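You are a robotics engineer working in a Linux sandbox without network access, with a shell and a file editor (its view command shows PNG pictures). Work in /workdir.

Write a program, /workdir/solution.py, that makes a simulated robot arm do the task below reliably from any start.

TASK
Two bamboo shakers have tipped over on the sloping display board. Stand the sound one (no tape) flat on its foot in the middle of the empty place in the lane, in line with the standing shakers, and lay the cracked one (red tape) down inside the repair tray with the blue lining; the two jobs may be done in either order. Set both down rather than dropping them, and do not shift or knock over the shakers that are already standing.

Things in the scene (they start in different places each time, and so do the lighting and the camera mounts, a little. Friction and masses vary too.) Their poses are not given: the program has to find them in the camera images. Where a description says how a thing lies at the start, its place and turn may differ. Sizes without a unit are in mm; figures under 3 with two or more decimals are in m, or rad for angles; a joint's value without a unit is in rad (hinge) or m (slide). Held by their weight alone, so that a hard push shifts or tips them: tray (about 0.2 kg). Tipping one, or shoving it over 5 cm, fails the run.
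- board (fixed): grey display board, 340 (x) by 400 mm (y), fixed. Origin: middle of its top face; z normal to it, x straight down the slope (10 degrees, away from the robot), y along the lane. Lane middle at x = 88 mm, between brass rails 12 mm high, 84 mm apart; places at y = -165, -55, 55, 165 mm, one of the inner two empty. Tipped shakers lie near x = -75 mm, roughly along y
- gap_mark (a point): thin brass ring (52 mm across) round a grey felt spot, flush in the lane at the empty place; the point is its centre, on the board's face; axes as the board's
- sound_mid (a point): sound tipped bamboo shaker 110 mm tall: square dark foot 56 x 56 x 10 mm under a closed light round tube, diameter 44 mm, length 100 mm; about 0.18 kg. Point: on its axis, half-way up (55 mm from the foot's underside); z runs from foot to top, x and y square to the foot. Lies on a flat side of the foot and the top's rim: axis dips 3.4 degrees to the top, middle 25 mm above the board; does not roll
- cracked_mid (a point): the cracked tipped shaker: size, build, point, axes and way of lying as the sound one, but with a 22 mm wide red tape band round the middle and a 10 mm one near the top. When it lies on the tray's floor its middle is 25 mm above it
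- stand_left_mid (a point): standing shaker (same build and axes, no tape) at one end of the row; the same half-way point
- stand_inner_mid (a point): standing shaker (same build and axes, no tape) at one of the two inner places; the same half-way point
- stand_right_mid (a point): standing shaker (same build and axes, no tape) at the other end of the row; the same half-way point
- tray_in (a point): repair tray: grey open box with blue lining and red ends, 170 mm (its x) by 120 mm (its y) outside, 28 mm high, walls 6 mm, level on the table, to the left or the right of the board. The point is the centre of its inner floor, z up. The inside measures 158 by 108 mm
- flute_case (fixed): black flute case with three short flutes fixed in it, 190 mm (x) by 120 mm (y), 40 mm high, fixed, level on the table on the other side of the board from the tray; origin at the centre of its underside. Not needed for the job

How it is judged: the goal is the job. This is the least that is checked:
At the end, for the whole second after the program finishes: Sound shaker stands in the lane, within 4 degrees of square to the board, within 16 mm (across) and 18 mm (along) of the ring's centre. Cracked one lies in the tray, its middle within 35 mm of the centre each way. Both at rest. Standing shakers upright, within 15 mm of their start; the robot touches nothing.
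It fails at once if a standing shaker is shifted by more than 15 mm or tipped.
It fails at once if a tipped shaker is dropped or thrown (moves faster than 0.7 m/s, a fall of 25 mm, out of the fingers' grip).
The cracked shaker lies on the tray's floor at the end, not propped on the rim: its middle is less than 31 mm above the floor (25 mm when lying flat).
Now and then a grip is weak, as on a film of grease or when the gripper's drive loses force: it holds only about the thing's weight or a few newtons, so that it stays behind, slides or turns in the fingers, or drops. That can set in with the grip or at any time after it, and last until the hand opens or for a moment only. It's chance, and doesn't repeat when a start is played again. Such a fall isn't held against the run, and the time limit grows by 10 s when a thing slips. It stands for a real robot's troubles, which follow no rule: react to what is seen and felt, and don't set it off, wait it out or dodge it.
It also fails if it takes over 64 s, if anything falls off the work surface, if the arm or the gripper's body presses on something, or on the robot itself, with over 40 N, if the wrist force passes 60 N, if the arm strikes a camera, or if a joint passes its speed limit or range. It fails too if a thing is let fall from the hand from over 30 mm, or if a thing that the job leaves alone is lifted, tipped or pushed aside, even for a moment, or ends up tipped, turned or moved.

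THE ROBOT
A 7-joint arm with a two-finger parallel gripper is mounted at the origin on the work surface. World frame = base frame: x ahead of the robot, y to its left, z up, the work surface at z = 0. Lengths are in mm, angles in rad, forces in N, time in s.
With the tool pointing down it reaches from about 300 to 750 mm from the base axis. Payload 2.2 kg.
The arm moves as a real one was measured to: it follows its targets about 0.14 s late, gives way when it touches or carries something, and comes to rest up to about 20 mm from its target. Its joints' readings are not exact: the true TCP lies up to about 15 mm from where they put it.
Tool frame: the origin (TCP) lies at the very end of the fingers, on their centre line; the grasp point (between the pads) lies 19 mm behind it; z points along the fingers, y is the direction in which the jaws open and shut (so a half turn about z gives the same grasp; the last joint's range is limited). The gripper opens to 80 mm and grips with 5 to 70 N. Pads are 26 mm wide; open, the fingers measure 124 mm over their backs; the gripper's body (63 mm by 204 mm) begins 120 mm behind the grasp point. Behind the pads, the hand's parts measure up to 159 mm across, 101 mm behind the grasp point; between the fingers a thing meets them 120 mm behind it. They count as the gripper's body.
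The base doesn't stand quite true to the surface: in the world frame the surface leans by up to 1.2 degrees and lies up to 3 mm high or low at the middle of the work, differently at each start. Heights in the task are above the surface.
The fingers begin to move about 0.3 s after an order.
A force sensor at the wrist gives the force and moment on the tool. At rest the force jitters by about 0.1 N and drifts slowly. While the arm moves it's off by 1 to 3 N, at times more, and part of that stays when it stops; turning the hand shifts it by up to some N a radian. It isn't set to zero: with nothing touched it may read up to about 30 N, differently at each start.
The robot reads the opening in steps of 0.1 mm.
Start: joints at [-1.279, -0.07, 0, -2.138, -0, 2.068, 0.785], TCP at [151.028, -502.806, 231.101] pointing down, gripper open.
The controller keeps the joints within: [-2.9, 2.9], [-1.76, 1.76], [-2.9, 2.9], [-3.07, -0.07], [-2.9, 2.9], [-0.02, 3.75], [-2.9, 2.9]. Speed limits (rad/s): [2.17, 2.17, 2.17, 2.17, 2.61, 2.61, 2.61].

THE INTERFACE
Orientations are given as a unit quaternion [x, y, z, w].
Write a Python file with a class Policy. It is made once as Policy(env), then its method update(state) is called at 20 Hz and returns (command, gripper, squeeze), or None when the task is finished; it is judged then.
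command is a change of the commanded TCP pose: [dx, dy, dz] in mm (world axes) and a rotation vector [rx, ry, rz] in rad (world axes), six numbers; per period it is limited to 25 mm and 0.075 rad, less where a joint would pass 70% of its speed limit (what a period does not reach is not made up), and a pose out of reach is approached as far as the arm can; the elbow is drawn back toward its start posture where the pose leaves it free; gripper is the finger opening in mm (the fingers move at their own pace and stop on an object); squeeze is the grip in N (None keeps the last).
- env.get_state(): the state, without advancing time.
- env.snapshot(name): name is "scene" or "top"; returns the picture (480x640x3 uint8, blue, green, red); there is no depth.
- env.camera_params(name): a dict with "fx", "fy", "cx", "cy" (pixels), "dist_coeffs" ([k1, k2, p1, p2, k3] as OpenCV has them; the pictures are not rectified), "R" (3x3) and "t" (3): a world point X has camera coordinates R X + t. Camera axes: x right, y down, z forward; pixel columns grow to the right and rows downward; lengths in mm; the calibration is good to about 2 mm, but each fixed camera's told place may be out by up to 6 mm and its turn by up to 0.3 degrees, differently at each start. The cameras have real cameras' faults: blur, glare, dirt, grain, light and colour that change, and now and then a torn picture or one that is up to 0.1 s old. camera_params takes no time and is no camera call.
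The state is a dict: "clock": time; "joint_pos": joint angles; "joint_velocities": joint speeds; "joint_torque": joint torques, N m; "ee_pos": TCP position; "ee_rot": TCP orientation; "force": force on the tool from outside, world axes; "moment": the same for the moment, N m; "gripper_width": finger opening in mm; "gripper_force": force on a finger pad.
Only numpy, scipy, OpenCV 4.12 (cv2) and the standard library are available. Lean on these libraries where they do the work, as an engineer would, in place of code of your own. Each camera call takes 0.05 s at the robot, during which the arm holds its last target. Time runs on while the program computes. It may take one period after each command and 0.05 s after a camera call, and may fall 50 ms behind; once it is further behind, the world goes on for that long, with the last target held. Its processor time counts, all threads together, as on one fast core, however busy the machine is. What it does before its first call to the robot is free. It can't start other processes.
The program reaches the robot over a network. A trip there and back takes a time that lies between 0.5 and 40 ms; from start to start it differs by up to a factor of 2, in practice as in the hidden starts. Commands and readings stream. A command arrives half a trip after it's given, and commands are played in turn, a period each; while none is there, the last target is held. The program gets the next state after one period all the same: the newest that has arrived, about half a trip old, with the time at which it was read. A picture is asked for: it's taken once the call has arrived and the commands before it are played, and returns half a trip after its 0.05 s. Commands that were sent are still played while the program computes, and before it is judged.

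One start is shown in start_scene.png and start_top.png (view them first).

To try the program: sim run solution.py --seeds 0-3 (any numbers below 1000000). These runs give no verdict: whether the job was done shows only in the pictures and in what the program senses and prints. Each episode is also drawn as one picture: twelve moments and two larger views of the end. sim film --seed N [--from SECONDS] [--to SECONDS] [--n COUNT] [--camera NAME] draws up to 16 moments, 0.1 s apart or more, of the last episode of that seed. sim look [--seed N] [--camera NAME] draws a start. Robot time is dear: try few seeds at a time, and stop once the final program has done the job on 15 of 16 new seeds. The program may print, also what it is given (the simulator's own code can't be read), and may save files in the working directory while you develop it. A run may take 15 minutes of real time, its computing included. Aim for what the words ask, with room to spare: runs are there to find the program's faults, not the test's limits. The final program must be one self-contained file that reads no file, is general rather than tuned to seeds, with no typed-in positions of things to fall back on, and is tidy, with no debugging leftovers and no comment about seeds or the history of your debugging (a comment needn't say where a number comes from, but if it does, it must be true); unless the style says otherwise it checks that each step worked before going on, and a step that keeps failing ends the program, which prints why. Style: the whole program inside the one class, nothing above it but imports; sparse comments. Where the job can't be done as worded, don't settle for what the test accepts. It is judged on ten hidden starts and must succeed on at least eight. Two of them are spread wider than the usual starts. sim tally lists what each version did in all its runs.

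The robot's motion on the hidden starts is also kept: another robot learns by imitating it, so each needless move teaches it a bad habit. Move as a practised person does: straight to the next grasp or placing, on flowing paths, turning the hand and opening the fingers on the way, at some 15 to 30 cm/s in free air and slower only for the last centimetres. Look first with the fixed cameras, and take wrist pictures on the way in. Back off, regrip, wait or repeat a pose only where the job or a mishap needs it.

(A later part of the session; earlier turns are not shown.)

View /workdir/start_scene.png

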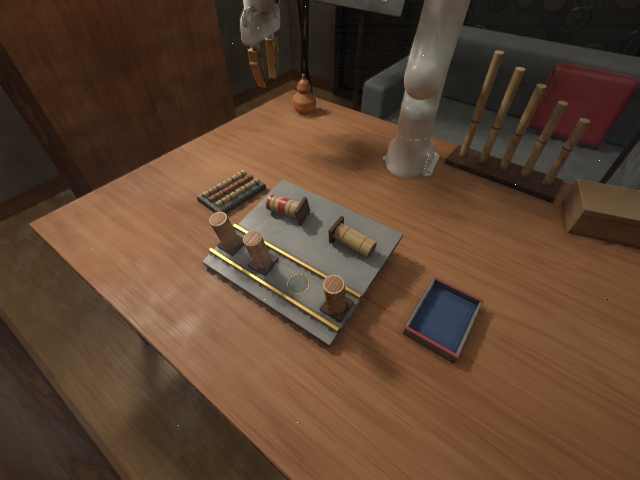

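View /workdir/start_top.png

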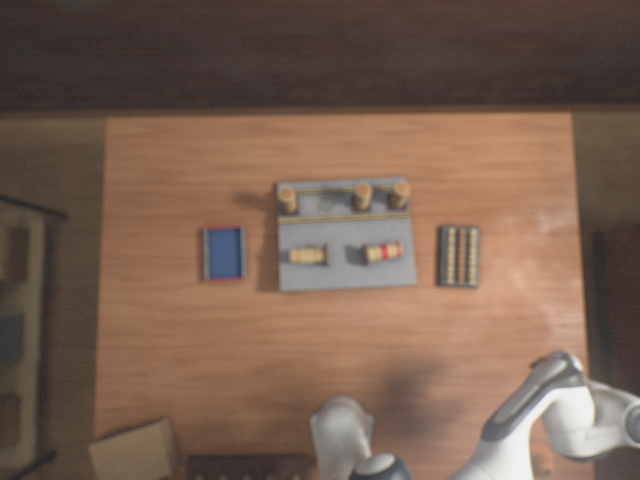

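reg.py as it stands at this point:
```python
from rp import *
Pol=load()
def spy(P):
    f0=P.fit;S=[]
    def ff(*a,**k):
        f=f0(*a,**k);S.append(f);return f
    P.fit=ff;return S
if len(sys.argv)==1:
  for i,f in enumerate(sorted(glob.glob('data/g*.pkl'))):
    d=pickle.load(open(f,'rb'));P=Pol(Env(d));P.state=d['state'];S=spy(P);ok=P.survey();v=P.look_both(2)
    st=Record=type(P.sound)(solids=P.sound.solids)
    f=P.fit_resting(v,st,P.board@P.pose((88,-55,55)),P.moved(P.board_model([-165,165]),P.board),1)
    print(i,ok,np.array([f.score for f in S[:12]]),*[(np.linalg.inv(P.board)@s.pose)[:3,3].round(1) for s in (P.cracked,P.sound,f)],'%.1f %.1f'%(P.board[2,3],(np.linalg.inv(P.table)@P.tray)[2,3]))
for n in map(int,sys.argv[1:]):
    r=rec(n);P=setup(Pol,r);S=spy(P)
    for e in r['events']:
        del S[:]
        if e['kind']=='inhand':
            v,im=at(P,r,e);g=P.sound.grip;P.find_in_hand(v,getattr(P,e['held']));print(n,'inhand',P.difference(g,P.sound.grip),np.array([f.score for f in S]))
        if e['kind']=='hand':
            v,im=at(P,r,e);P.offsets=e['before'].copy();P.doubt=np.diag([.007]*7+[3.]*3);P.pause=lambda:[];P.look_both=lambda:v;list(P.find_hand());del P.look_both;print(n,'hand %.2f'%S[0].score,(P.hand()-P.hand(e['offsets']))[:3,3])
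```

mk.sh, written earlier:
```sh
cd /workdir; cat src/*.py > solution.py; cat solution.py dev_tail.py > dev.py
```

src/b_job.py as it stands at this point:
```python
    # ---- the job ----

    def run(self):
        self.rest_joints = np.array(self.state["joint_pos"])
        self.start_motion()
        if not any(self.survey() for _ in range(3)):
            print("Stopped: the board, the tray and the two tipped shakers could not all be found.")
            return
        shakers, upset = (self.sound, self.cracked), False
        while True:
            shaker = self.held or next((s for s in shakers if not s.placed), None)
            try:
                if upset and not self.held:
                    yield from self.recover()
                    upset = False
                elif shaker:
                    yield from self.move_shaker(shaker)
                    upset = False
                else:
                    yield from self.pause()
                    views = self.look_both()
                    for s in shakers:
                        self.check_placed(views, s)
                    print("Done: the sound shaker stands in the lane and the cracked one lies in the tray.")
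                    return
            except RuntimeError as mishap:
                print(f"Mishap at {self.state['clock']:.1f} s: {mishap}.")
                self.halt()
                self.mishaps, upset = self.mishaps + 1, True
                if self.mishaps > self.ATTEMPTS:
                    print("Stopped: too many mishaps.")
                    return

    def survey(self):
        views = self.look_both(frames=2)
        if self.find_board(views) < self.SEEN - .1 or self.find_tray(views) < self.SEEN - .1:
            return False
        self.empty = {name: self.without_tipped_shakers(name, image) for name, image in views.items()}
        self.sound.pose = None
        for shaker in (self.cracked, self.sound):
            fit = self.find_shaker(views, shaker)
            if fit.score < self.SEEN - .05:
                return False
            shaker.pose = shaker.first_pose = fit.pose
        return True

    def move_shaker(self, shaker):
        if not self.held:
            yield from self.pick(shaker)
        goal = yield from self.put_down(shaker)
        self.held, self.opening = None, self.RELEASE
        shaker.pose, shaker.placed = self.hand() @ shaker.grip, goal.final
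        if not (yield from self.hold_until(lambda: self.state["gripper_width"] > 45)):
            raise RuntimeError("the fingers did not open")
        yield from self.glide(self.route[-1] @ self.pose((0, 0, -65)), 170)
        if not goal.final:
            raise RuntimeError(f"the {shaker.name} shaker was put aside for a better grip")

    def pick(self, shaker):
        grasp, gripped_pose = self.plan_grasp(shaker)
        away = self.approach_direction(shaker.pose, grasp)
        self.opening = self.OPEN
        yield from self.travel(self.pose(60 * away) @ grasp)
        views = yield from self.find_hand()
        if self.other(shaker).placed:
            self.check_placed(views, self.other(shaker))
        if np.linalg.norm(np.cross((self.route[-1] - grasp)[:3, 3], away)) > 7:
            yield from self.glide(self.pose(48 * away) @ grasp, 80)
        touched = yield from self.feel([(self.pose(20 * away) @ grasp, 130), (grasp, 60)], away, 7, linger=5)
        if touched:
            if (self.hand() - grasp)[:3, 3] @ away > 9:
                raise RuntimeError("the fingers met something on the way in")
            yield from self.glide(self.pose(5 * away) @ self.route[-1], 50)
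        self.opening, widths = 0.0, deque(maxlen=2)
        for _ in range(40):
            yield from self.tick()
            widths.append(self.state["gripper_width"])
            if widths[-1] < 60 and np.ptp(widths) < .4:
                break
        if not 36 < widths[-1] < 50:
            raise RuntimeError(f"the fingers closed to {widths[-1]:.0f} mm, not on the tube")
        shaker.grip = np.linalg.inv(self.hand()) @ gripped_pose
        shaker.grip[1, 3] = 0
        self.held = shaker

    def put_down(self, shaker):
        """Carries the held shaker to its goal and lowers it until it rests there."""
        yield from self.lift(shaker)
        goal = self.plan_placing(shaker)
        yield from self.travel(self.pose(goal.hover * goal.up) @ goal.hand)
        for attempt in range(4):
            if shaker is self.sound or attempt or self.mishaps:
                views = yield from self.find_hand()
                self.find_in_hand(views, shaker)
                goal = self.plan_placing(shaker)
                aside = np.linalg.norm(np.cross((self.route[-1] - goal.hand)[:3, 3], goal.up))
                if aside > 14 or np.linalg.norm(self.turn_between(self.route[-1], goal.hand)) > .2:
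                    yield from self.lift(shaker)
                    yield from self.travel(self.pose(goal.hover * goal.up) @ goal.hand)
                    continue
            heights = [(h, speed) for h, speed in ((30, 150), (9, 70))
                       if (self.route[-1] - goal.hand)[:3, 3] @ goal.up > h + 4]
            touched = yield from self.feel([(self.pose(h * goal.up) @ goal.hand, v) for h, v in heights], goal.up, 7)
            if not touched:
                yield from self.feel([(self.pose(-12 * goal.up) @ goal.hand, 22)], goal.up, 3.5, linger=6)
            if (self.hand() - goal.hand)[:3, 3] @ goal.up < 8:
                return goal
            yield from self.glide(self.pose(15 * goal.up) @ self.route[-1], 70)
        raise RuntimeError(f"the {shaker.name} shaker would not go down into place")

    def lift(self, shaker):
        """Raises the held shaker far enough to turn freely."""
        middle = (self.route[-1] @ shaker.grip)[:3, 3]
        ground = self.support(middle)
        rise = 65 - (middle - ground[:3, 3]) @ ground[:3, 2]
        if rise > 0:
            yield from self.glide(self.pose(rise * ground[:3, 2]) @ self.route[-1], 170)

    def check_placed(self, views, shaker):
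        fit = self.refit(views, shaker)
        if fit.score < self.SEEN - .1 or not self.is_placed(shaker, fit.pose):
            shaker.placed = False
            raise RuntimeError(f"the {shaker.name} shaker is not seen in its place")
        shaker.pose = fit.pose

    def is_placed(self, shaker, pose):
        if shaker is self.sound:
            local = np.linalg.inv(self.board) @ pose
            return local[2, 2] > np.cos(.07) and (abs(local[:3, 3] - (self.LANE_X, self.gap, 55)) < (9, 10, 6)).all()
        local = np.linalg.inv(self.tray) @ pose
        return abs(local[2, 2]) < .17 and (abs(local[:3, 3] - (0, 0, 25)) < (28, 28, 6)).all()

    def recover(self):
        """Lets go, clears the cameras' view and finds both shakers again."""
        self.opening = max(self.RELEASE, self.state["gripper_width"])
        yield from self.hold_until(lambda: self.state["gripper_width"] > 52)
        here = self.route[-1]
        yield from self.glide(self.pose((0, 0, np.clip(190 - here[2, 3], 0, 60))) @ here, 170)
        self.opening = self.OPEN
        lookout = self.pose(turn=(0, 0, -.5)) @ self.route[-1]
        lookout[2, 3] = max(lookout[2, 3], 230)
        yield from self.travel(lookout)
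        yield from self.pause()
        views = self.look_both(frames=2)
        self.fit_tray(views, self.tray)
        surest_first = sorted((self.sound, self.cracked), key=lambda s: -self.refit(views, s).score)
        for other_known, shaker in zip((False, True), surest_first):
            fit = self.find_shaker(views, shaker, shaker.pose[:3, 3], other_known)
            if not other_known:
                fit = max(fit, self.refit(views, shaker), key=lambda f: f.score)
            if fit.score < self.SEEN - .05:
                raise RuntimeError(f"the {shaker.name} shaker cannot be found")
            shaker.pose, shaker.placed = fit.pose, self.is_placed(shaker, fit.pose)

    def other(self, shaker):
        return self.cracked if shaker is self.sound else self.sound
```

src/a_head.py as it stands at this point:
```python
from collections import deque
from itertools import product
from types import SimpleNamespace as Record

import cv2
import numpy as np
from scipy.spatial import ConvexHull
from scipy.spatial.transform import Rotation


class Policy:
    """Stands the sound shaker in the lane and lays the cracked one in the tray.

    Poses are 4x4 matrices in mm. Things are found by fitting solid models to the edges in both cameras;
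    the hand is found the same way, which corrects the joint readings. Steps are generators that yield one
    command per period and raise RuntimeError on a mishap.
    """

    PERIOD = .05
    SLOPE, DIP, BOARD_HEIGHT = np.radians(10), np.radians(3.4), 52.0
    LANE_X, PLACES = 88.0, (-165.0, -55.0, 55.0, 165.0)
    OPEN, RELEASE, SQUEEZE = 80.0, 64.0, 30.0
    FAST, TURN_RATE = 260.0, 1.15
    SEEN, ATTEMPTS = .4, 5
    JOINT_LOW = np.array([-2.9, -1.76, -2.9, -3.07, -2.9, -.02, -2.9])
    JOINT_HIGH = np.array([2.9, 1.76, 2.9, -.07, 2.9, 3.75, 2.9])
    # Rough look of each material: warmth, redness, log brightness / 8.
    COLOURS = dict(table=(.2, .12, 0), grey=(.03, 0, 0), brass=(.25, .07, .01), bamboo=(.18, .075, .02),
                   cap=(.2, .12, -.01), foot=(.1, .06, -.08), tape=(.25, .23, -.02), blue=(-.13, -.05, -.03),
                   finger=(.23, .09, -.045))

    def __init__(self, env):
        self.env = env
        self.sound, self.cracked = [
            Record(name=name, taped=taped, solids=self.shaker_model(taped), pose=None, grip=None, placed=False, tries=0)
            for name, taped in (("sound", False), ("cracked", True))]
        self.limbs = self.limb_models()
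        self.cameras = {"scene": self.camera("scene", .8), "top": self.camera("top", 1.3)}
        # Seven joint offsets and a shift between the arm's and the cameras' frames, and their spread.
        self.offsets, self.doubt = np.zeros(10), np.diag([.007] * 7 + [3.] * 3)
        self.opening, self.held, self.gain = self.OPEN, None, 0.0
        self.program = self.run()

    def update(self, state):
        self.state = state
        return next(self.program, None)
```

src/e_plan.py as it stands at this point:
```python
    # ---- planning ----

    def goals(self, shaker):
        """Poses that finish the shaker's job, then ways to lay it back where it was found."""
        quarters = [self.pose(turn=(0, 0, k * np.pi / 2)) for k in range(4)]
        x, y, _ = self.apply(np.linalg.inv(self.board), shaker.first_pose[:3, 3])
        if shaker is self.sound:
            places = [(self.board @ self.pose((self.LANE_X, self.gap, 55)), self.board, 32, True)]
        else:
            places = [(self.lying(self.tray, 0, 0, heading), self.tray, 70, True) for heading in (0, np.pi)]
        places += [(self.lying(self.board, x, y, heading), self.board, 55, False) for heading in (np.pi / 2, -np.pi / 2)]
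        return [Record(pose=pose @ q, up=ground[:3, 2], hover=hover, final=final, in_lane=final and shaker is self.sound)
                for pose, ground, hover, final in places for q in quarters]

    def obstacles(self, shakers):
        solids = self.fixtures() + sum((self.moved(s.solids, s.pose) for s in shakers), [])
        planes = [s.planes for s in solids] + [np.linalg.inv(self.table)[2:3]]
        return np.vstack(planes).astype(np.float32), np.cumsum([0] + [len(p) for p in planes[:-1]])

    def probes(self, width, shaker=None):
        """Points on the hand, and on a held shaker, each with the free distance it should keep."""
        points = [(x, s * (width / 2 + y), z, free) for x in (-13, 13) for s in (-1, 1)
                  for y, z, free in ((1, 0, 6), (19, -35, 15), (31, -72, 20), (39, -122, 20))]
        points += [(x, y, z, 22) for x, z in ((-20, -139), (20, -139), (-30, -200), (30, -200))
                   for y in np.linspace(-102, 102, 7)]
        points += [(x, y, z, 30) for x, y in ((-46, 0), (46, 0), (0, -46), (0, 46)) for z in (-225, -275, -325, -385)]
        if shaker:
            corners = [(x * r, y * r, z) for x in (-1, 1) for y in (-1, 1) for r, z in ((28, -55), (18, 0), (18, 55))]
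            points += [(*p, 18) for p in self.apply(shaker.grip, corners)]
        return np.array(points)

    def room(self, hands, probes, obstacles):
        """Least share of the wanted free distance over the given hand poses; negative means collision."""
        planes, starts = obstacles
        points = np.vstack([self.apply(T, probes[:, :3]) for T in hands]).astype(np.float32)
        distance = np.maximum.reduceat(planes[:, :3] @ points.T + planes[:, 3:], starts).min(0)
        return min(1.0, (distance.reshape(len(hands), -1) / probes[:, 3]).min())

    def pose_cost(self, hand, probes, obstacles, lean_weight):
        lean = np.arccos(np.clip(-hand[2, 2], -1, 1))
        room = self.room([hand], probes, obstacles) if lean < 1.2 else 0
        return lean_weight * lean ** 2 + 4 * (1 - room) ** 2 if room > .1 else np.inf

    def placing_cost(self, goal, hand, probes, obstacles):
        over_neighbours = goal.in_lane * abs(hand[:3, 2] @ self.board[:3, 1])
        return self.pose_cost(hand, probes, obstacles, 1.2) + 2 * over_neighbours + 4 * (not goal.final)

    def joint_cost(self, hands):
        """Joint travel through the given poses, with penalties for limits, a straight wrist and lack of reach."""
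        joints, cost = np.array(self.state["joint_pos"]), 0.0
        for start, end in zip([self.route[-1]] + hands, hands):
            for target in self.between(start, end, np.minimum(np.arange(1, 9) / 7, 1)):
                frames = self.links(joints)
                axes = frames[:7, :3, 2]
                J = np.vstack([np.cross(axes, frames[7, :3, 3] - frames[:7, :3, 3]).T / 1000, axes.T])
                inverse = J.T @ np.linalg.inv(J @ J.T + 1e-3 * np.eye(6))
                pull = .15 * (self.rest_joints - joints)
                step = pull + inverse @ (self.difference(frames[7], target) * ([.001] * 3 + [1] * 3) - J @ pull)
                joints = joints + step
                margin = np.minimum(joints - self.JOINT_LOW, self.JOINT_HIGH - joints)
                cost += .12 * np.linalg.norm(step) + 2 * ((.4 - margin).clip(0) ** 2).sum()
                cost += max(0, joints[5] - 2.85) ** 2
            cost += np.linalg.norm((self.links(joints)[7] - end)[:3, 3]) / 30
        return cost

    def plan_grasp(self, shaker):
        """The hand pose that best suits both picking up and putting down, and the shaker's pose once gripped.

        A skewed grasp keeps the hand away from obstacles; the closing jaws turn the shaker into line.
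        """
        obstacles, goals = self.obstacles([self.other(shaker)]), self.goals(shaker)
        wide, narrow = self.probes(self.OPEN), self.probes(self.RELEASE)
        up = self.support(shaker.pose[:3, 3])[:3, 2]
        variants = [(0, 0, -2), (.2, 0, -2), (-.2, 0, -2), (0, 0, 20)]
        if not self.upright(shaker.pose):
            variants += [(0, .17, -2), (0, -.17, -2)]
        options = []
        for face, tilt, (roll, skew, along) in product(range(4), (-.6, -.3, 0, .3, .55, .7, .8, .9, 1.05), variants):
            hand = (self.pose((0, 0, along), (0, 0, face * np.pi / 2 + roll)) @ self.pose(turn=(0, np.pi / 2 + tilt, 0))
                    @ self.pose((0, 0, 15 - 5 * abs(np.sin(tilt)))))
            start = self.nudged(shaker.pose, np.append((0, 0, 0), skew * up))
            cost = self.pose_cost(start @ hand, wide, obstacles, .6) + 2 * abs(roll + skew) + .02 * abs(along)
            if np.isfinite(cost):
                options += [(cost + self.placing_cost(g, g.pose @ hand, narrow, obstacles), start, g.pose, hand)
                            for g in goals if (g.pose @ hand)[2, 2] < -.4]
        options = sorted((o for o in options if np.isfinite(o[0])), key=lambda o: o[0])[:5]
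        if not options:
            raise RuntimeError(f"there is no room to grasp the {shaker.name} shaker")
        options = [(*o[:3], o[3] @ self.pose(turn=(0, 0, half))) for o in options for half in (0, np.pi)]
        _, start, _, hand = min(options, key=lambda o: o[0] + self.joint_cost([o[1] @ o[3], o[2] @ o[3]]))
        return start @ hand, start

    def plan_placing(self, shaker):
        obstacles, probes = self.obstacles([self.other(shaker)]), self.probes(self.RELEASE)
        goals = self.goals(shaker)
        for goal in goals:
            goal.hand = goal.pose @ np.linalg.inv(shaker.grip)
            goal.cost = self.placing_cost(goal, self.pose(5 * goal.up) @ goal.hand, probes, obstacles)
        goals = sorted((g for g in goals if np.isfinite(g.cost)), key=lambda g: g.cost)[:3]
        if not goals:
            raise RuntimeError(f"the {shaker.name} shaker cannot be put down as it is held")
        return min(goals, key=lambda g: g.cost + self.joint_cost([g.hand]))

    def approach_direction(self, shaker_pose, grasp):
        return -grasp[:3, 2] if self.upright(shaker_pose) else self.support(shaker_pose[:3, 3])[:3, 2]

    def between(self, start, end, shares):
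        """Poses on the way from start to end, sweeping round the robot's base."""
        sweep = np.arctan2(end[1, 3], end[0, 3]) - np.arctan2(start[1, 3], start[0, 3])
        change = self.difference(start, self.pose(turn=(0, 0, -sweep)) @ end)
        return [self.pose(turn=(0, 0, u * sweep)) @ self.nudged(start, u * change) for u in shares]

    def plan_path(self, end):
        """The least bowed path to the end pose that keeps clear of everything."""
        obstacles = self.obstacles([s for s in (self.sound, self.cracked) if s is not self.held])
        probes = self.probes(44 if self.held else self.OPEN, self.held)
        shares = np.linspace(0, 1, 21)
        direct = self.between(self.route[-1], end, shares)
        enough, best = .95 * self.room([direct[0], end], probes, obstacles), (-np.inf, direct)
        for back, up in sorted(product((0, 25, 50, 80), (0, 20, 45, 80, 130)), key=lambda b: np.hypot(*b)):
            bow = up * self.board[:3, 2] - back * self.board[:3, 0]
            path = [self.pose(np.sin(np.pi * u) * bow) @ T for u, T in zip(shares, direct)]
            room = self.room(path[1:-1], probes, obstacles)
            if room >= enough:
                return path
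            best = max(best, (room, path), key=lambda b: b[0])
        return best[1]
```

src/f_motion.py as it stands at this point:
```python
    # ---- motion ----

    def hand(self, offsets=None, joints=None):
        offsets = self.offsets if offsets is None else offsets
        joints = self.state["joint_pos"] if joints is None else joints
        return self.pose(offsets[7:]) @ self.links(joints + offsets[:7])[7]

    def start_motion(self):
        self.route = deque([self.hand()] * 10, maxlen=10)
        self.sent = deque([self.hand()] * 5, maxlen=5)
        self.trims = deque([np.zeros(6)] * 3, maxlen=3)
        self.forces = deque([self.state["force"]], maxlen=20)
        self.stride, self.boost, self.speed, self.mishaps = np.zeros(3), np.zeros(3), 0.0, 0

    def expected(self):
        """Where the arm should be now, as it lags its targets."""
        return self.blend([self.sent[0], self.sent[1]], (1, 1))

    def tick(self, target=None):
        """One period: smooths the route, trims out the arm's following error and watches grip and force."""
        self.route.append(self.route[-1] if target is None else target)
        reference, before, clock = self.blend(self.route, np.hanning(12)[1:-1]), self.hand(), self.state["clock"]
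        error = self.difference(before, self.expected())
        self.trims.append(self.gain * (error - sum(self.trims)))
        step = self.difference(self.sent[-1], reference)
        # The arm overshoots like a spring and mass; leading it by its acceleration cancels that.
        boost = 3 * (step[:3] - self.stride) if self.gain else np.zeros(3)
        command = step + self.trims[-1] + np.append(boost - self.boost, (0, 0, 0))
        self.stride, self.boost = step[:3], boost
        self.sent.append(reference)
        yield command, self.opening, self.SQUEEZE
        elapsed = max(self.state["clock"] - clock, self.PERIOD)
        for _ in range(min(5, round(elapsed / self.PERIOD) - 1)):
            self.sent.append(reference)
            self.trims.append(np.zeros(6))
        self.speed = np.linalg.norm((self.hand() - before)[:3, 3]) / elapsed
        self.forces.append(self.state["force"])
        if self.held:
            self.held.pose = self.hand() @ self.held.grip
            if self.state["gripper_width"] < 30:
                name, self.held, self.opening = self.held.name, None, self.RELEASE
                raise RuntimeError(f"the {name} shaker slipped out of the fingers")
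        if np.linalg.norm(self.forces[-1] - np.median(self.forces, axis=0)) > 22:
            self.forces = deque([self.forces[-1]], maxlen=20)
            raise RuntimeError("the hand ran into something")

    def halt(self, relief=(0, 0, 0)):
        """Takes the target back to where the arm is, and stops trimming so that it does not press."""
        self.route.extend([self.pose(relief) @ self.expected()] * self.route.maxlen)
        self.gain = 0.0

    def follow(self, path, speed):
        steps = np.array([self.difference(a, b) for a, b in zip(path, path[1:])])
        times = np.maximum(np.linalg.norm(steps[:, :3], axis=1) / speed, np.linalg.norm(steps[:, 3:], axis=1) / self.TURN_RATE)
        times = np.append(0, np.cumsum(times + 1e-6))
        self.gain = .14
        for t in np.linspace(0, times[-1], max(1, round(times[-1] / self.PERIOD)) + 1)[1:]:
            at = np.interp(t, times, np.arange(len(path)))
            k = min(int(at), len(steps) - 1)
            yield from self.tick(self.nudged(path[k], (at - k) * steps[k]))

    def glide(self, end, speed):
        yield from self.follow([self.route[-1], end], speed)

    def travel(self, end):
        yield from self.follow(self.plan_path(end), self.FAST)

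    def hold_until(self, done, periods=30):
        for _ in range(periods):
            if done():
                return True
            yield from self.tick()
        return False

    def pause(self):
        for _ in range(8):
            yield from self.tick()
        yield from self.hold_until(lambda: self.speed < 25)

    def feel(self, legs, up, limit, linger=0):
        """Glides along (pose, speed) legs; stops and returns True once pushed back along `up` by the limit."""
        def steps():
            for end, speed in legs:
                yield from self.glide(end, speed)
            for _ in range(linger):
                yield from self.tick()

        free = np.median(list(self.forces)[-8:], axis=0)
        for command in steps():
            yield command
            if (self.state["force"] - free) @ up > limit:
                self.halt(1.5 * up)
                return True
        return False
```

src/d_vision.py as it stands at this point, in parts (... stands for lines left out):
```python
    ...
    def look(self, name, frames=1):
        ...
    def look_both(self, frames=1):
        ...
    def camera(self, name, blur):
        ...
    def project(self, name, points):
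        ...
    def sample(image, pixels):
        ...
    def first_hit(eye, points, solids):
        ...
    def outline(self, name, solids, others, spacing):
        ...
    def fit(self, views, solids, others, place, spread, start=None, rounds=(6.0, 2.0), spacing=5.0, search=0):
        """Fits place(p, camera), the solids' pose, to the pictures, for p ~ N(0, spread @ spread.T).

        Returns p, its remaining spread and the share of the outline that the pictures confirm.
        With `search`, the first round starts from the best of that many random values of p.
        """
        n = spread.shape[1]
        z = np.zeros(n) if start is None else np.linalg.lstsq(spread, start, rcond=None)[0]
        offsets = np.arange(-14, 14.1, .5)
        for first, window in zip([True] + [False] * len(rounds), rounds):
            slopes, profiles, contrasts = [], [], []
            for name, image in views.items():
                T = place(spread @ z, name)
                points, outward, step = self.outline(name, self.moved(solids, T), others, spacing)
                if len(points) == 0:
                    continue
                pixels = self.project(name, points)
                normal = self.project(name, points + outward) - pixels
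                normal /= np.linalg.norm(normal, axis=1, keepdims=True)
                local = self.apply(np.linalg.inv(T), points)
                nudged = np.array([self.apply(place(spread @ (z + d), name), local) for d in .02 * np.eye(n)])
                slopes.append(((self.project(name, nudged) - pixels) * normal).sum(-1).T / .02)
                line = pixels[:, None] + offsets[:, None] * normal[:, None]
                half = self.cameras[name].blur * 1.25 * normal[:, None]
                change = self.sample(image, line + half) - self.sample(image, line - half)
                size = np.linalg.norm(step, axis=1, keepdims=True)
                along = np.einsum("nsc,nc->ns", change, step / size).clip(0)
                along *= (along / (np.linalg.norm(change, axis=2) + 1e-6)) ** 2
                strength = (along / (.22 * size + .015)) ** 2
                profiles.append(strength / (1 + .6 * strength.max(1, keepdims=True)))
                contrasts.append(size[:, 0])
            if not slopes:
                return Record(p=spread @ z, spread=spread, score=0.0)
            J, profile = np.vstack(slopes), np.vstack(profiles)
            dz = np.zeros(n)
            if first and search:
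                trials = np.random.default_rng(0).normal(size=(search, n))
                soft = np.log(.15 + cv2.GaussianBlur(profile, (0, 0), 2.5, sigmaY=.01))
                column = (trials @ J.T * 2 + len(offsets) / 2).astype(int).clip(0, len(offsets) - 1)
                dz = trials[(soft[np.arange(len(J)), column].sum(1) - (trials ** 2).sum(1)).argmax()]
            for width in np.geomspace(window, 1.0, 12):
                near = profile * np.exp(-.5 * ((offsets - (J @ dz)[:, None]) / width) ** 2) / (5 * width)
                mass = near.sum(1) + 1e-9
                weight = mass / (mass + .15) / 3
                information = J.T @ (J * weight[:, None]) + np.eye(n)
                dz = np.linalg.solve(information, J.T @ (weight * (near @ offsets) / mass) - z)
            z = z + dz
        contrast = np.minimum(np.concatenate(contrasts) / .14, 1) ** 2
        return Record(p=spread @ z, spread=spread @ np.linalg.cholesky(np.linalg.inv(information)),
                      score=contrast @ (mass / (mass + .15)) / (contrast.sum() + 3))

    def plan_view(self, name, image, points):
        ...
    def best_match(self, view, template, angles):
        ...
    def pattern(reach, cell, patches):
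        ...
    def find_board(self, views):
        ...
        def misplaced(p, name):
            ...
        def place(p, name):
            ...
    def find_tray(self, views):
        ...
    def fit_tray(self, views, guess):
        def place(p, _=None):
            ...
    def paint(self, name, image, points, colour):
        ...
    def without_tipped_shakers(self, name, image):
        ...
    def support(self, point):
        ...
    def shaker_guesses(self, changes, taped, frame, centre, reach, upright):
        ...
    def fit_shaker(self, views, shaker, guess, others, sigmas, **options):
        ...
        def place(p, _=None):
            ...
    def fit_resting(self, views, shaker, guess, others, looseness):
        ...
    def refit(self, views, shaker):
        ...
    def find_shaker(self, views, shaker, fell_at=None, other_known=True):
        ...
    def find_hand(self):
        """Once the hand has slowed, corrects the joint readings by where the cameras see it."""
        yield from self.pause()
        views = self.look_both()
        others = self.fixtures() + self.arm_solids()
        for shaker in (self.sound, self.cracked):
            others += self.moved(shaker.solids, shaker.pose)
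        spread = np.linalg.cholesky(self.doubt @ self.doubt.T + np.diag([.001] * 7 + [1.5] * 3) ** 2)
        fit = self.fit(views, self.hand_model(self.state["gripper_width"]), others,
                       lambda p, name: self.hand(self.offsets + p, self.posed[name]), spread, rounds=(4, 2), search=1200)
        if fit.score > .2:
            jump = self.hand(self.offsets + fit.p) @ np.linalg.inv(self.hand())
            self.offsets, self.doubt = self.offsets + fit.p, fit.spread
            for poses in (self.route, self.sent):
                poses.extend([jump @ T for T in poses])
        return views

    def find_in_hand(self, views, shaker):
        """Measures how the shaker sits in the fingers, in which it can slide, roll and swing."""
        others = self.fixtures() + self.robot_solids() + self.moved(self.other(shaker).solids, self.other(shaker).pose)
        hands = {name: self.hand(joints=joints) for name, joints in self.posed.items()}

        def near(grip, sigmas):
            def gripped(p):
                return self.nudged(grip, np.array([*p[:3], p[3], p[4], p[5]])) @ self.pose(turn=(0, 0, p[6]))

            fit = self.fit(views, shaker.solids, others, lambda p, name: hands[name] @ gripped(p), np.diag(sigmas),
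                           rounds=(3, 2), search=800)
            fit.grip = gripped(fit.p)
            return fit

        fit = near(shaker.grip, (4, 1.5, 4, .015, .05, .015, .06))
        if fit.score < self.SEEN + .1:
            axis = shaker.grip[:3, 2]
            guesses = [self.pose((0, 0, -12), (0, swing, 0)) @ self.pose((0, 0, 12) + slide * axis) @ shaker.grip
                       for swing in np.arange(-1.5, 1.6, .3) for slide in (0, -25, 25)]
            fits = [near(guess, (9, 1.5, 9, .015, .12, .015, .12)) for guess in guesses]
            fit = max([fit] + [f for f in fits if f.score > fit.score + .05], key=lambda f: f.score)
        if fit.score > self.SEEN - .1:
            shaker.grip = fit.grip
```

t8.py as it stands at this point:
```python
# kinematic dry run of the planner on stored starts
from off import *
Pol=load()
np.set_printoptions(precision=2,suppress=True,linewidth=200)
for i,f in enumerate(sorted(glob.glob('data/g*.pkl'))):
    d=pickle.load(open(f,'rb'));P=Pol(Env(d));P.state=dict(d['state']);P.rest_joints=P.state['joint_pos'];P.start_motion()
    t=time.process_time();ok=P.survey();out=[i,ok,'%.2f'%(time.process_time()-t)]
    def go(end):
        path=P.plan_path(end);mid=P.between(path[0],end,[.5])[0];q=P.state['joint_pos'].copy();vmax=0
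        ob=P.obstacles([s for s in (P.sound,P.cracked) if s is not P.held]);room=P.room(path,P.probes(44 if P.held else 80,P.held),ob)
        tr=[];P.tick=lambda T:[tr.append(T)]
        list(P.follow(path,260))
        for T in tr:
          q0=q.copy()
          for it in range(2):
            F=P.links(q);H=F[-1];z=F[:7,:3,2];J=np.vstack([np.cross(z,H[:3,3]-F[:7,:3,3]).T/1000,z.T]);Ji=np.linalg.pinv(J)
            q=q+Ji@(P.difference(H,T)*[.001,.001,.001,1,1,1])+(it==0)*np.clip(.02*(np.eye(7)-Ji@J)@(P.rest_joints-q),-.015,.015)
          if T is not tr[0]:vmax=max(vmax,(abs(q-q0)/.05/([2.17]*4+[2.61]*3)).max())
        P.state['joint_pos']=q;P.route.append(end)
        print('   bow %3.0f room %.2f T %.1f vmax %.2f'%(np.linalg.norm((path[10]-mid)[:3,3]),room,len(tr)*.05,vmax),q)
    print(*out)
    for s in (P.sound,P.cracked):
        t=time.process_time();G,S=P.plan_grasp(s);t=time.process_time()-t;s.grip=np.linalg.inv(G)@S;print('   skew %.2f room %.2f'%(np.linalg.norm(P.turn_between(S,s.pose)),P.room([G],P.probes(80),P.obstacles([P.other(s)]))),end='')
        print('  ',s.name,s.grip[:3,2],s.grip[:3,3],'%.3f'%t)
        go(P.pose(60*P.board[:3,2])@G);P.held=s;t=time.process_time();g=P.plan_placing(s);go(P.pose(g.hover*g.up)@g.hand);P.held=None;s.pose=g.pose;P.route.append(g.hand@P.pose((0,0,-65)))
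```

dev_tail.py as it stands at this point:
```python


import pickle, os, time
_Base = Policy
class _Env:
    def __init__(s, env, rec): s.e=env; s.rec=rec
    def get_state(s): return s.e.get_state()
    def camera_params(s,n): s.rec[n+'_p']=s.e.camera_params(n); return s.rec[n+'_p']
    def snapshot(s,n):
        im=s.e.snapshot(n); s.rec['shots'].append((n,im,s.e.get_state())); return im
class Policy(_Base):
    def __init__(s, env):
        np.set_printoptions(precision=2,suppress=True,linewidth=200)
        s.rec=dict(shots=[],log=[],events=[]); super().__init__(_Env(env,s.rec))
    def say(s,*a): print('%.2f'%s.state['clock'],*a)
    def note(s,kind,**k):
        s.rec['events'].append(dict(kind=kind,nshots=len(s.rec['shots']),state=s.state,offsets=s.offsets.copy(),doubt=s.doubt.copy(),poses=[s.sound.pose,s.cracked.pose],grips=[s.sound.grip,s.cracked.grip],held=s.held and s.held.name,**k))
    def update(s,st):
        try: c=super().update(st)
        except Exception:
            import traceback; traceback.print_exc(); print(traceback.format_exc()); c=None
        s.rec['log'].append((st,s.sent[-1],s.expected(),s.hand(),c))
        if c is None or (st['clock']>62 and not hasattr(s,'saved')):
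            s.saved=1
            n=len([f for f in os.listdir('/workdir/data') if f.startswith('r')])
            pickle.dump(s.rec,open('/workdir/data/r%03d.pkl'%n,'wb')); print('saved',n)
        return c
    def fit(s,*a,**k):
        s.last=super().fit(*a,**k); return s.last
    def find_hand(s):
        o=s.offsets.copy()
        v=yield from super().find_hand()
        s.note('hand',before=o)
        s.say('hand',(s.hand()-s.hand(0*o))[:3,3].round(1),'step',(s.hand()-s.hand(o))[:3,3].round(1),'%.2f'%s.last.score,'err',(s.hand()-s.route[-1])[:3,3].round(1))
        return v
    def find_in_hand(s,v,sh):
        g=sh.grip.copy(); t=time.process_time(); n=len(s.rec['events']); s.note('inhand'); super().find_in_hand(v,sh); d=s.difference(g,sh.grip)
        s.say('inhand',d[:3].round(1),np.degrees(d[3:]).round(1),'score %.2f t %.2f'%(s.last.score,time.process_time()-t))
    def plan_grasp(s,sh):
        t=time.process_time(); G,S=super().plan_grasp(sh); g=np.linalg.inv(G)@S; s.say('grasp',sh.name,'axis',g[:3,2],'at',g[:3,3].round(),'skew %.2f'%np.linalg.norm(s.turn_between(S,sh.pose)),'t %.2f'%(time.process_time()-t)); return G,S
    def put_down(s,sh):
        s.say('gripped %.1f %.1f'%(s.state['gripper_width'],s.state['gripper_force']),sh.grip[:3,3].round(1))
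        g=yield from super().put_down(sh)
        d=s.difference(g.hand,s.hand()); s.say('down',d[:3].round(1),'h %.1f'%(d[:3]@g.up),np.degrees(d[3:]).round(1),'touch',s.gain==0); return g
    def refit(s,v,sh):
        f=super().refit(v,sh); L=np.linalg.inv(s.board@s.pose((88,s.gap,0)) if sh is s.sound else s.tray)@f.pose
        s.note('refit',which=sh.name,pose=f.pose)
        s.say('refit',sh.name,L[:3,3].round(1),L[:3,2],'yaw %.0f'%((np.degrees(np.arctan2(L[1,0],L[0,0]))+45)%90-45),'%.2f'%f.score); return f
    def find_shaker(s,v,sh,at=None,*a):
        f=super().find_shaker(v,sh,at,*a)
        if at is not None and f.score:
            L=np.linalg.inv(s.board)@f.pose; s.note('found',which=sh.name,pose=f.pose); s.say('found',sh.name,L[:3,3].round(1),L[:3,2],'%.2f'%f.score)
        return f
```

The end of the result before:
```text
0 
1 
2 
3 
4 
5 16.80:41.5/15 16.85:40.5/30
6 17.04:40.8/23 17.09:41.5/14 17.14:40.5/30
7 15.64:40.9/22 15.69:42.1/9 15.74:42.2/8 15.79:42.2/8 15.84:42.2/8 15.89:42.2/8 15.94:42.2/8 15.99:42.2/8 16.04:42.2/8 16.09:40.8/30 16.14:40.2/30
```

```bash
cd /workdir; cat > sub.py <<'E'
def sub(f,*prs):
    s=open(f).read()
    for a,b in prs:
        assert a in s,(f,a); s=s.replace(a,b)
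    open(f,'w').write(s)
def cut(f,a,b,new):
    s=open(f).read();i=s.index(a);j=s.index(b,i) if b else len(s);open(f,'w').write(s[:i]+new+s[j:])
E
cat > src/b_job.py <<'E'
    # ---- the job ----

    def run(self):
        self.start_motion()
        if not any(self.survey() for _ in range(3)):
            print("Stopped: the board, the tray and the two tipped shakers could not all be found.")
            return
        for mishaps in range(self.ATTEMPTS):
            try:
                if mishaps and not self.held:
                    yield from self.recover()
                while shaker := self.held or next((s for s in (self.sound, self.cracked) if not s.placed), None):
                    if not self.held:
                        yield from self.pick(shaker)
                    goal = yield from self.put_down(shaker)
                    yield from self.let_go(shaker, goal)
                yield from self.pause()
                views = self.look_both()
                self.check_placed(views, self.sound)
                self.check_placed(views, self.cracked)
                print("Done: the sound shaker stands in the lane and the cracked one lies in the tray.")
                return
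            except RuntimeError as mishap:
                print(f"Mishap at {self.state['clock']:.1f} s: {mishap}.")
        print("Stopped: too many mishaps.")

    def survey(self):
        views = self.look_both(frames=2)
        if self.find_board(views) < self.SEEN or self.find_tray(views) < self.SEEN:
            return False
        self.empty = {name: self.without_tipped_shakers(name, image) for name, image in views.items()}
        self.sound.pose = None
        for shaker in (self.cracked, self.sound):
            fit = self.find_shaker(views, shaker)
            if fit.score < self.SEEN:
                return False
            shaker.pose = shaker.first_pose = fit.pose
        return True

    def pick(self, shaker):
        grasp, gripped_pose = self.plan_grasp(shaker)
        away = -grasp[:3, 2] if self.upright(shaker.pose) else self.support(shaker.pose[:3, 3])[:3, 2]
        self.opening = self.OPEN
        yield from self.travel(self.pose((90 if self.upright(shaker.pose) else 66) * away) @ grasp)
        views = yield from self.find_hand()
        if self.other(shaker).placed:
            self.check_placed(views, self.other(shaker))
        legs = [(self.pose(20 * away) @ grasp, 130), (grasp, 60)]
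        if self.aside(grasp, away) > 7:
            legs.insert(0, (self.pose(48 * away) @ grasp, 110))
        if (yield from self.feel(legs, away, 6, linger=5)):
            if (self.hand() - grasp)[:3, 3] @ away > 9:
                raise RuntimeError("the fingers met something on the way in")
            yield from self.glide(self.pose(4 * away) @ self.route[-1], 50)
        self.opening, widths = 0.0, [self.OPEN]
        while len(widths) < 40 and (widths[-1] > 60 or abs(widths[-1] - widths[-2]) > .4):
            yield from self.tick()
            widths.append(self.state["gripper_width"])
        if not 36 < widths[-1] < 50:
            raise RuntimeError(f"the fingers closed to {widths[-1]:.0f} mm, not on the tube")
        shaker.grip = np.linalg.inv(self.hand()) @ gripped_pose
        shaker.grip[1, 3] = 0
        self.held, self.slips = shaker, 0

    def put_down(self, shaker):
        """Carries the held shaker to its goal and lowers it until it rests there."""
        watch_grip = shaker is self.sound
        goal = self.plan_placing(shaker)
        for _ in range(6):
            if not self.above(goal):
                for command in self.carry(shaker, goal):
                    yield command
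                    # A slipping foot could catch on the rail: see where it is before going on.
                    if watch_grip and self.slips > 3:
                        watch_grip = False
                        break
            if shaker is self.sound or self.slips:
                views = yield from self.find_hand()
                self.find_in_hand(views, shaker)
                goal = self.plan_placing(shaker)
                if not self.above(goal):
                    continue
            height = (self.route[-1] - goal.hand)[:3, 3] @ goal.up
            legs = [(self.pose(h * goal.up) @ goal.hand, speed) for h, speed in ((34, 150), (11, 70)) if height > h + 8]
            if not (yield from self.feel(legs, goal.up, 5)):
                yield from self.feel([(self.pose(-12 * goal.up) @ goal.hand, 24)], goal.up, 1.9, linger=6)
            if (self.hand() - goal.hand)[:3, 3] @ goal.up < 8:
                return goal
            self.slips += 1
            yield from self.glide(self.pose(15 * goal.up) @ self.route[-1], 70)
        raise RuntimeError(f"the {shaker.name} shaker would not go down into place")

    def carry(self, shaker, goal):
        middle = (self.route[-1] @ shaker.grip)[:3, 3]
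        ground = self.support(middle)
        rise = (80 if self.upright(shaker.pose) else 65) - (middle - ground[:3, 3]) @ ground[:3, 2]
        if rise > 0:
            yield from self.glide(self.pose(rise * ground[:3, 2]) @ self.route[-1], 170)
        yield from self.travel(self.pose(goal.hover * goal.up) @ goal.hand)

    def let_go(self, shaker, goal):
        self.held, self.opening, shaker.placed = None, goal.opening, goal.final
        if not (yield from self.hold_until(lambda: self.state["gripper_width"] > 45)):
            raise RuntimeError("the fingers did not open")
        if self.upright(goal.pose):
            yield from self.glide(self.route[-1] @ self.pose((0, 0, -95)), 200)
        else:
            yield from self.glide(self.pose(70 * goal.up) @ self.route[-1], 170)
        if not goal.final:
            raise RuntimeError(f"the {shaker.name} shaker had to be put down for a new grip")

    def aside(self, pose, up):
        return np.linalg.norm(np.cross((self.route[-1] - pose)[:3, 3], up))

    def above(self, goal):
        return self.aside(goal.hand, goal.up) < 16 and np.linalg.norm(self.turn_between(self.route[-1], goal.hand)) < .17

    def check_placed(self, views, shaker):
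        fit = self.refit(views, shaker)
        if fit.score < self.SEEN or not self.is_placed(shaker, fit.pose):
            raise RuntimeError(f"the {shaker.name} shaker is not seen in its place")
        shaker.pose = fit.pose

    def is_placed(self, shaker, pose):
        if shaker is self.sound:
            local = np.linalg.inv(self.board) @ pose
            return local[2, 2] > np.cos(.07) and (abs(local[:3, 3] - (self.LANE_X, self.gap, 55)) < (11, 11, 7)).all()
        local = np.linalg.inv(self.tray) @ pose
        return abs(local[2, 2]) < .17 and (abs(local[:3, 3] - (0, 0, 25)) < (28, 28, 8)).all()

    def recover(self):
        """Opens and raises the hand and finds both shakers again, moving out of the cameras' way if need be."""
        self.opening = max(self.NARROW, self.state["gripper_width"])
        yield from self.hold_until(lambda: self.state["gripper_width"] > 45)
        yield from self.glide(self.pose((0, 0, np.clip(180 - self.route[-1][2, 3], 0, 70))) @ self.route[-1], 170)
        yield from self.pause()
        if self.find_again(score=.55, evidence=60):
            return
        lookout = self.pose(turn=(0, 0, -.5)) @ self.route[-1]
        lookout[2, 3] = max(lookout[2, 3], 230)
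        yield from self.travel(lookout)
        yield from self.pause()
        if not self.find_again(score=self.SEEN, evidence=0):
            raise RuntimeError("a shaker cannot be found")

    def find_again(self, score, evidence):
        views = self.look_both(frames=2)
        self.fit_tray(views, self.tray)
        stayed = {s.name: self.refit(views, s) for s in (self.sound, self.cracked)}
        surest_first = sorted((self.sound, self.cracked), key=lambda s: -stayed[s.name].score)
        for other_known, shaker in zip((False, True), surest_first):
            fit = stayed[shaker.name]
            if other_known or fit.score < .6:
                fit = max(fit, self.find_shaker(views, shaker, shaker.pose[:3, 3], other_known), key=lambda f: f.score)
            if fit.score < score or fit.evidence < evidence:
                return False
            shaker.pose, shaker.placed = fit.pose, self.is_placed(shaker, fit.pose)
        return True

    def other(self, shaker):
        return self.cracked if shaker is self.sound else self.sound

E
python3 - <<'E'
from sub import *
sub('src/a_head.py',("OPEN, RELEASE, SQUEEZE = 80.0, 64.0, 30.0","OPEN, NARROW, SQUEEZE = 80.0, 64.0, 30.0"),("SEEN, ATTEMPTS = .4, 5","SEEN, ATTEMPTS = .36, 6"),(", tries=0",""),("self.opening, self.held, self.gain = self.OPEN, None, 0.0","self.opening, self.held, self.slips = self.OPEN, None, 0"))
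f='src/e_plan.py'
cut(f,"        places += [","    def obstacles",'''        places += [(self.lying(self.board, x, y, heading), self.board, 55, False) for heading in (np.pi / 2, -np.pi / 2)]
        places += [(self.board @ self.pose((x, y, 55)), self.board, 32, False)]
        return [Record(pose=pose @ q, up=ground[:3, 2], hover=hover, final=final, in_lane=final and shaker is self.sound,
                       opening=self.OPEN - 4 if self.upright(pose) else self.NARROW)
                for pose, ground, hover, final in places for q in quarters]

''')
sub(f,("ways to lay it back where it was found","ways to put it back where it was found"),
("""        return min(1.0, (distance.reshape(len(hands), -1) / probes[:, 3]).min())""","""        return (distance.reshape(len(hands), -1) / probes[:, 3]).min(1).clip(None, 1)"""),
("Least share of the wanted free distance over the given hand poses","Share of the wanted free distance at each hand pose"),
("self.room([hand], probes, obstacles) if","self.room([hand], probes, obstacles)[0] if"),
("def probes(self, width, shaker=None):","def probes(self, width, shaker=None, least=0):"),
("        if shaker:\n","        points = [(*p[:3], max(p[3], least)) for p in points]\n        if shaker:\n"),
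("self.probes(self.OPEN), self.probes(self.RELEASE)","self.probes(self.OPEN), self.probes(self.NARROW)"),
("self.probes(self.RELEASE)","self.probes(self.NARROW)"),
("15 - 5 * abs","16.5 - 6 * abs"),
("self.probes(44 if self.held else self.OPEN, self.held)","self.probes(44 if self.held else self.OPEN, self.held, least=28)"),
("""        enough, best = .95 * self.room([direct[0], end], probes, obstacles), (-np.inf, direct)
""","""        first, last = self.room([direct[0], end], probes, obstacles)
        wanted = np.minimum(1, np.minimum(first + 1.5 * shares, last + 1.5 * (1 - shares))) - .05
        best = (-np.inf, direct)
"""),
("""            room = self.room(path[1:-1], probes, obstacles)
            if room >= enough:
                return path
            best = max(best, (room, path), key=lambda b: b[0])
""","""            spare = (self.room(path, probes, obstacles) - wanted).min()
            if spare >= 0:
                return path
            best = max(best, (spare - np.hypot(back, up) / 1000, path), key=lambda b: b[0])
"""))
cut(f,"    def approach_direction","    def between","")
f='src/f_motion.py'
sub(f,("        self.route = deque([self.hand()] * 10","        self.rest_joints = np.array(self.state[\"joint_pos\"])\n        self.route = deque([self.hand()] * 10"),
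("self.speed, self.mishaps = np.zeros(3), np.zeros(3), 0.0, 0","self.speed, self.gain = np.zeros(3), np.zeros(3), 0.0, 0.0"),
("self.speed < 25","self.speed < 32"),
("""        reference, before, clock = self.blend(self.route, np.hanning(12)[1:-1]), self.hand(), self.state["clock"]
""","""        reference, before, earlier = self.blend(self.route, np.hanning(12)[1:-1]), self.hand(), self.state
"""),('self.state["clock"] - clock','self.state["clock"] - earlier["clock"]'),
("""            if self.state["gripper_width"] < 30:
                name, self.held, self.opening = self.held.name, None, self.RELEASE
""","""            width = self.state["gripper_width"]
            self.slips += self.state["gripper_force"] < .7 * self.SQUEEZE or abs(width - earlier["gripper_width"]) > .5
            if width < 30:
                name, self.held = self.held.name, None
"""),
("""            self.forces = deque([self.forces[-1]], maxlen=20)
""","""            self.forces = deque([self.forces[-1]], maxlen=20)
            self.halt()
"""),
("""            if (self.state["force"] - free) @ up > limit:
""","""            pushes = (np.array([self.forces[-2], self.forces[-1]]) - free) @ up
            if pushes.min() > limit or pushes[-1] > 2 * limit:
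"""))
f='src/d_vision.py'
sub(f,("[.001] * 7 + [1.5] * 3","[.0015] * 7 + [2.5] * 3"),
("score=contrast @ (mass / (mass + .15)) / (contrast.sum() + 3))","score=contrast @ (mass / (mass + .15)) / (contrast.sum() + 3), evidence=contrast.sum())"),
("spread=spread, score=0.0)","spread=spread, score=0.0, evidence=0.0)"),
("        if fit.score < self.SEEN + .1:\n","        if fit.score < (.65 if self.slips else .42):\n"),
("        if fit.score > self.SEEN - .1:\n            shaker.grip = fit.grip\n","        if fit.score > self.SEEN - .05:\n            shaker.grip = fit.grip\n        self.slips = 0\n"))
sub('t8.py',("P.rest_joints=P.state['joint_pos'];",""),("P.probes(44 if P.held else 80,P.held),ob)","P.probes(44 if P.held else 80,P.held,28),ob).min()"),("P.other(s)]))),end","P.other(s)]))[0]),end"),("P.pose(60*","P.pose(66*"),("-65","-95"),("vmax),q)","vmax))"))
sub('dev_tail.py',("L[:3,2],'%.2f'%f.score)","L[:3,2],'%.2f ev %.0f'%(f.score,f.evidence))"),("'%.2f'%f.score); return f","'%.2f ev %.0f'%(f.score,f.evidence)); return f"),("t=time.process_time(); n=len","sl=s.slips; t=time.process_time(); n=len"),("'score %.2f t %.2f'%(s.last.score,","'slips %d score %.2f t %.2f'%(sl,s.last.score,"))
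E
sh mk.sh; OMP_NUM_THREADS=1 python3 t8.py | paste - - - - - - - | sed 's/  */ /g;s/\[[^]]*\]//g'; python3 reg.py 2 3 4 5 6 7
```

```text
0 True 0.45	 skew 0.00 room 1.00 sound   0.071	 bow 45 room 1.00 T 2.8 vmax 0.21	 bow 20 room 1.00 T 2.0 vmax 0.41	 skew 0.00 room 1.00 cracked   0.064	 bow 45 room 0.92 T 1.2 vmax 0.38	 bow 0 room 1.00 T 1.7 vmax 0.13
1 True 0.44	 skew 0.00 room 1.00 sound   0.081	 bow 32 room 0.99 T 3.0 vmax 0.20	 bow 20 room 1.00 T 2.0 vmax 0.39	 skew 0.00 room 1.00 cracked   0.070	 bow 45 room 0.93 T 1.7 vmax 0.45	 bow 25 room 1.00 T 1.7 vmax 0.24
2 True 0.45	 skew 0.00 room 1.00 sound   0.073	 bow 20 room 0.95 T 2.8 vmax 0.17	 bow 20 room 1.00 T 2.0 vmax 0.40	 skew 0.00 room 1.00 cracked   0.068	 bow 45 room 0.92 T 1.3 vmax 0.46	 bow 20 room 1.00 T 1.7 vmax 0.19
3 True 0.41	 skew 0.00 room 1.00 sound   0.065	 bow 45 room 1.00 T 2.8 vmax 0.19	 bow 20 room 1.00 T 2.0 vmax 0.39	 skew 0.00 room 1.00 cracked   0.071	 bow 45 room 0.92 T 1.5 vmax 0.45	 bow 0 room 1.00 T 1.8 vmax 0.13
4 True 0.45	 skew 0.00 room 0.92 sound   0.073	 bow 45 room 1.00 T 2.6 vmax 0.23	 bow 32 room 0.98 T 1.9 vmax 0.44	 skew 0.00 room 1.00 cracked   0.068	 bow 45 room 0.95 T 1.3 vmax 0.70	 bow 0 room 1.00 T 1.7 vmax 0.28
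5 True 0.46	 skew 0.00 room 1.00 sound   0.072	 bow 45 room 1.00 T 3.1 vmax 0.24	 bow 20 room 1.00 T 2.0 vmax 0.42	 skew 0.00 room 1.00 cracked   0.076	 bow 45 room 0.91 T 1.7 vmax 0.41	 bow 0 room 1.00 T 1.9 vmax 0.20
6 True 0.46	 skew 0.00 room 1.00 sound   0.067	 bow 20 room 0.96 T 2.8 vmax 0.21	 bow 54 room 1.00 T 1.9 vmax 0.37	 skew 0.00 room 1.00 cracked   0.063	 bow 0 room 0.92 T 1.2 vmax 0.51	 bow 0 room 1.00 T 1.1 vmax 0.21
7 True 0.44	 skew 0.17 room 1.00 sound   0.067	 bow 45 room 1.00 T 3.0 vmax 0.28	 bow 20 room 1.00 T 1.8 vmax 0.54	 skew 0.00 room 1.00 cracked   0.072	 bow 45 room 0.92 T 1.4 vmax 0.38	 bow 0 room 1.00 T 1.7 vmax 0.17
8 True 0.43	 skew 0.17 room 1.00 sound   0.074	 bow 20 room 0.99 T 3.1 vmax 0.30	 bow 20 room 1.00 T 1.8 vmax 0.53	 skew 0.00 room 1.00 cracked   0.074	 bow 45 room 0.92 T 1.4 vmax 0.32	 bow 0 room 1.00 T 1.7 vmax 0.18
9 True 0.44	 skew 0.00 room 1.00 sound   0.071	 bow 45 room 1.00 T 3.1 vmax 0.24	 bow 20 room 1.00 T 2.0 vmax 0.43	 skew 0.00 room 1.00 cracked   0.070	 bow 45 room 0.92 T 1.5 vmax 0.35	 bow 0 room 1.00 T 1.8 vmax 0.16
10 True 0.45	 skew 0.00 room 1.00 sound   0.067	 bow 45 room 1.00 T 2.9 vmax 0.27	 bow 20 room 1.00 T 1.9 vmax 0.49	 skew 0.00 room 1.00 cracked   0.072	 bow 45 room 0.93 T 1.6 vmax 0.38	 bow 0 room 1.00 T 1.8 vmax 0.21
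11 True 0.47	 skew 0.00 room 1.00 sound   0.071	 bow 45 room 1.00 T 3.2 vmax 0.28	 bow 20 room 1.00 T 1.9 vmax 0.49	 skew 0.00 room 1.00 cracked   0.070	 bow 45 room 0.93 T 1.2 vmax 0.35	 bow 25 room 1.00 T 1.9 vmax 0.26
12 True 0.47	 skew 0.00 room 1.00 sound   0.079	 bow 45 room 1.00 T 2.5 vmax 0.22	 bow 54 room 1.00 T 1.8 vmax 0.49	 skew 0.00 room 1.00 cracked   0.061	 bow 20 room 0.93 T 1.2 vmax 0.56	 bow 50 room 1.00 T 1.8 vmax 0.48
13 True 0.42	 skew 0.00 room 1.00 sound   0.066	 bow 45 room 1.00 T 2.7 vmax 0.23	 bow 32 room 1.00 T 1.8 vmax 0.92	 skew 0.00 room 1.00 cracked   0.071	 bow 20 room 0.89 T 1.5 vmax 1.16	 bow 0 room 1.00 T 1.8 vmax 0.20
14 True 0.39	 skew 0.00 room 0.77 sound   0.061	 bow 20 room 0.92 T 2.5 vmax 0.31	 bow 32 room 0.92 T 1.7 vmax 0.63	 skew 0.00 room 1.00 cracked   0.059	 bow 20 room 0.91 T 1.4 vmax 0.75	 bow 25 room 1.00 T 1.8 vmax 0.20
15 True 0.41	 skew 0.00 room 1.00 sound   0.069	 bow 45 room 1.00 T 2.7 vmax 0.24	 bow 54 room 1.00 T 2.0 vmax 0.34	 skew 0.00 room 1.00 cracked   0.064	 bow 32 room 0.91 T 1.4 vmax 0.61	 bow 0 room 1.00 T 1.9 vmax 0.16
16 True 0.44	 skew 0.00 room 1.00 sound   0.063	 bow 45 room 1.00 T 3.1 vmax 0.25	 bow 20 room 1.00 T 2.0 vmax 0.44	 skew 0.00 room 1.00 cracked   0.060	 bow 20 room 0.89 T 1.2 vmax 0.88	 bow 0 room 1.00 T 1.3 vmax 0.34
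17 True 0.39	 skew 0.00 room 0.80 sound   0.067	 bow 45 room 1.00 T 2.7 vmax 0.20	 bow 32 room 1.00 T 1.9 vmax 0.46	 skew 0.00 room 1.00 cracked   0.064	 bow 20 room 0.91 T 1.3 vmax 0.73	 bow 0 room 1.00 T 1.7 vmax 0.18
18 True 0.41	 skew 0.00 room 1.00 sound   0.075	 bow 45 room 1.00 T 2.5 vmax 0.23	 bow 51 room 1.00 T 1.8 vmax 0.53	 skew 0.00 room 1.00 cracked   0.068	 bow 20 room 0.93 T 1.4 vmax 0.58	 bow 0 room 1.00 T 1.2 vmax 0.25
2 hand 0.68 [-0.05 -0.05 -0.17]
2 hand 0.57 [1.12 0.82 1.28]
2 inhand [-0.68 -0.25  3.14  0.01 -0.01 -0.  ] [0.62]
2 hand 0.54 [-2.86 -1.19 -2.77]
3 hand 0.61 [ 0.07 -0.08 -0.05]
3 hand 0.57 [1.68 1.74 2.94]
3 inhand [-1.77 -0.74  6.26  0.01  0.01 -0.01] [0.64]
3 hand 0.55 [-1.57 -0.86 -0.4 ]
4 hand 0.57 [ 0.05 -0.01 -0.13]
4 hand 0.48 [1.   1.45 1.26]
4 inhand [-2.65 -1.02  4.07  0.01  0.02 -0.01] [0.56]
4 hand 0.42 [-1.69 -1.55 -1.28]
5 hand 0.61 [ 0.04 -0.14 -0.11]
5 hand 0.39 [ 2.21  1.09 -2.75]
5 inhand [ 0.06 -0.48  2.69  0.    0.01  0.  ] [0.43]
5 hand 0.43 [2.82 1.   5.06]
6 hand 0.68 [0.   0.02 0.  ]
6 hand 0.61 [0.76 0.75 1.11]
6 inhand [ 0.13 -0.07  0.39 -0.    0.   -0.  ] [0.63]
6 hand 0.61 [-0.37 -0.4  -0.64]
7 hand 0.53 [ 0.   -0.01 -0.05]
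7 hand 0.61 [1.32 1.41 2.31]
7 inhand [-4.26  1.02 -3.12  0.02 -0.01 -0.01] [0.71]
7 hand 0.55 [-1.19 -0.55 -1.36]
7 hand 0.62 [-0.21  2.31 -1.06]
7 inhand [0. 0. 0. 0. 0. 0.] [0.56]
```

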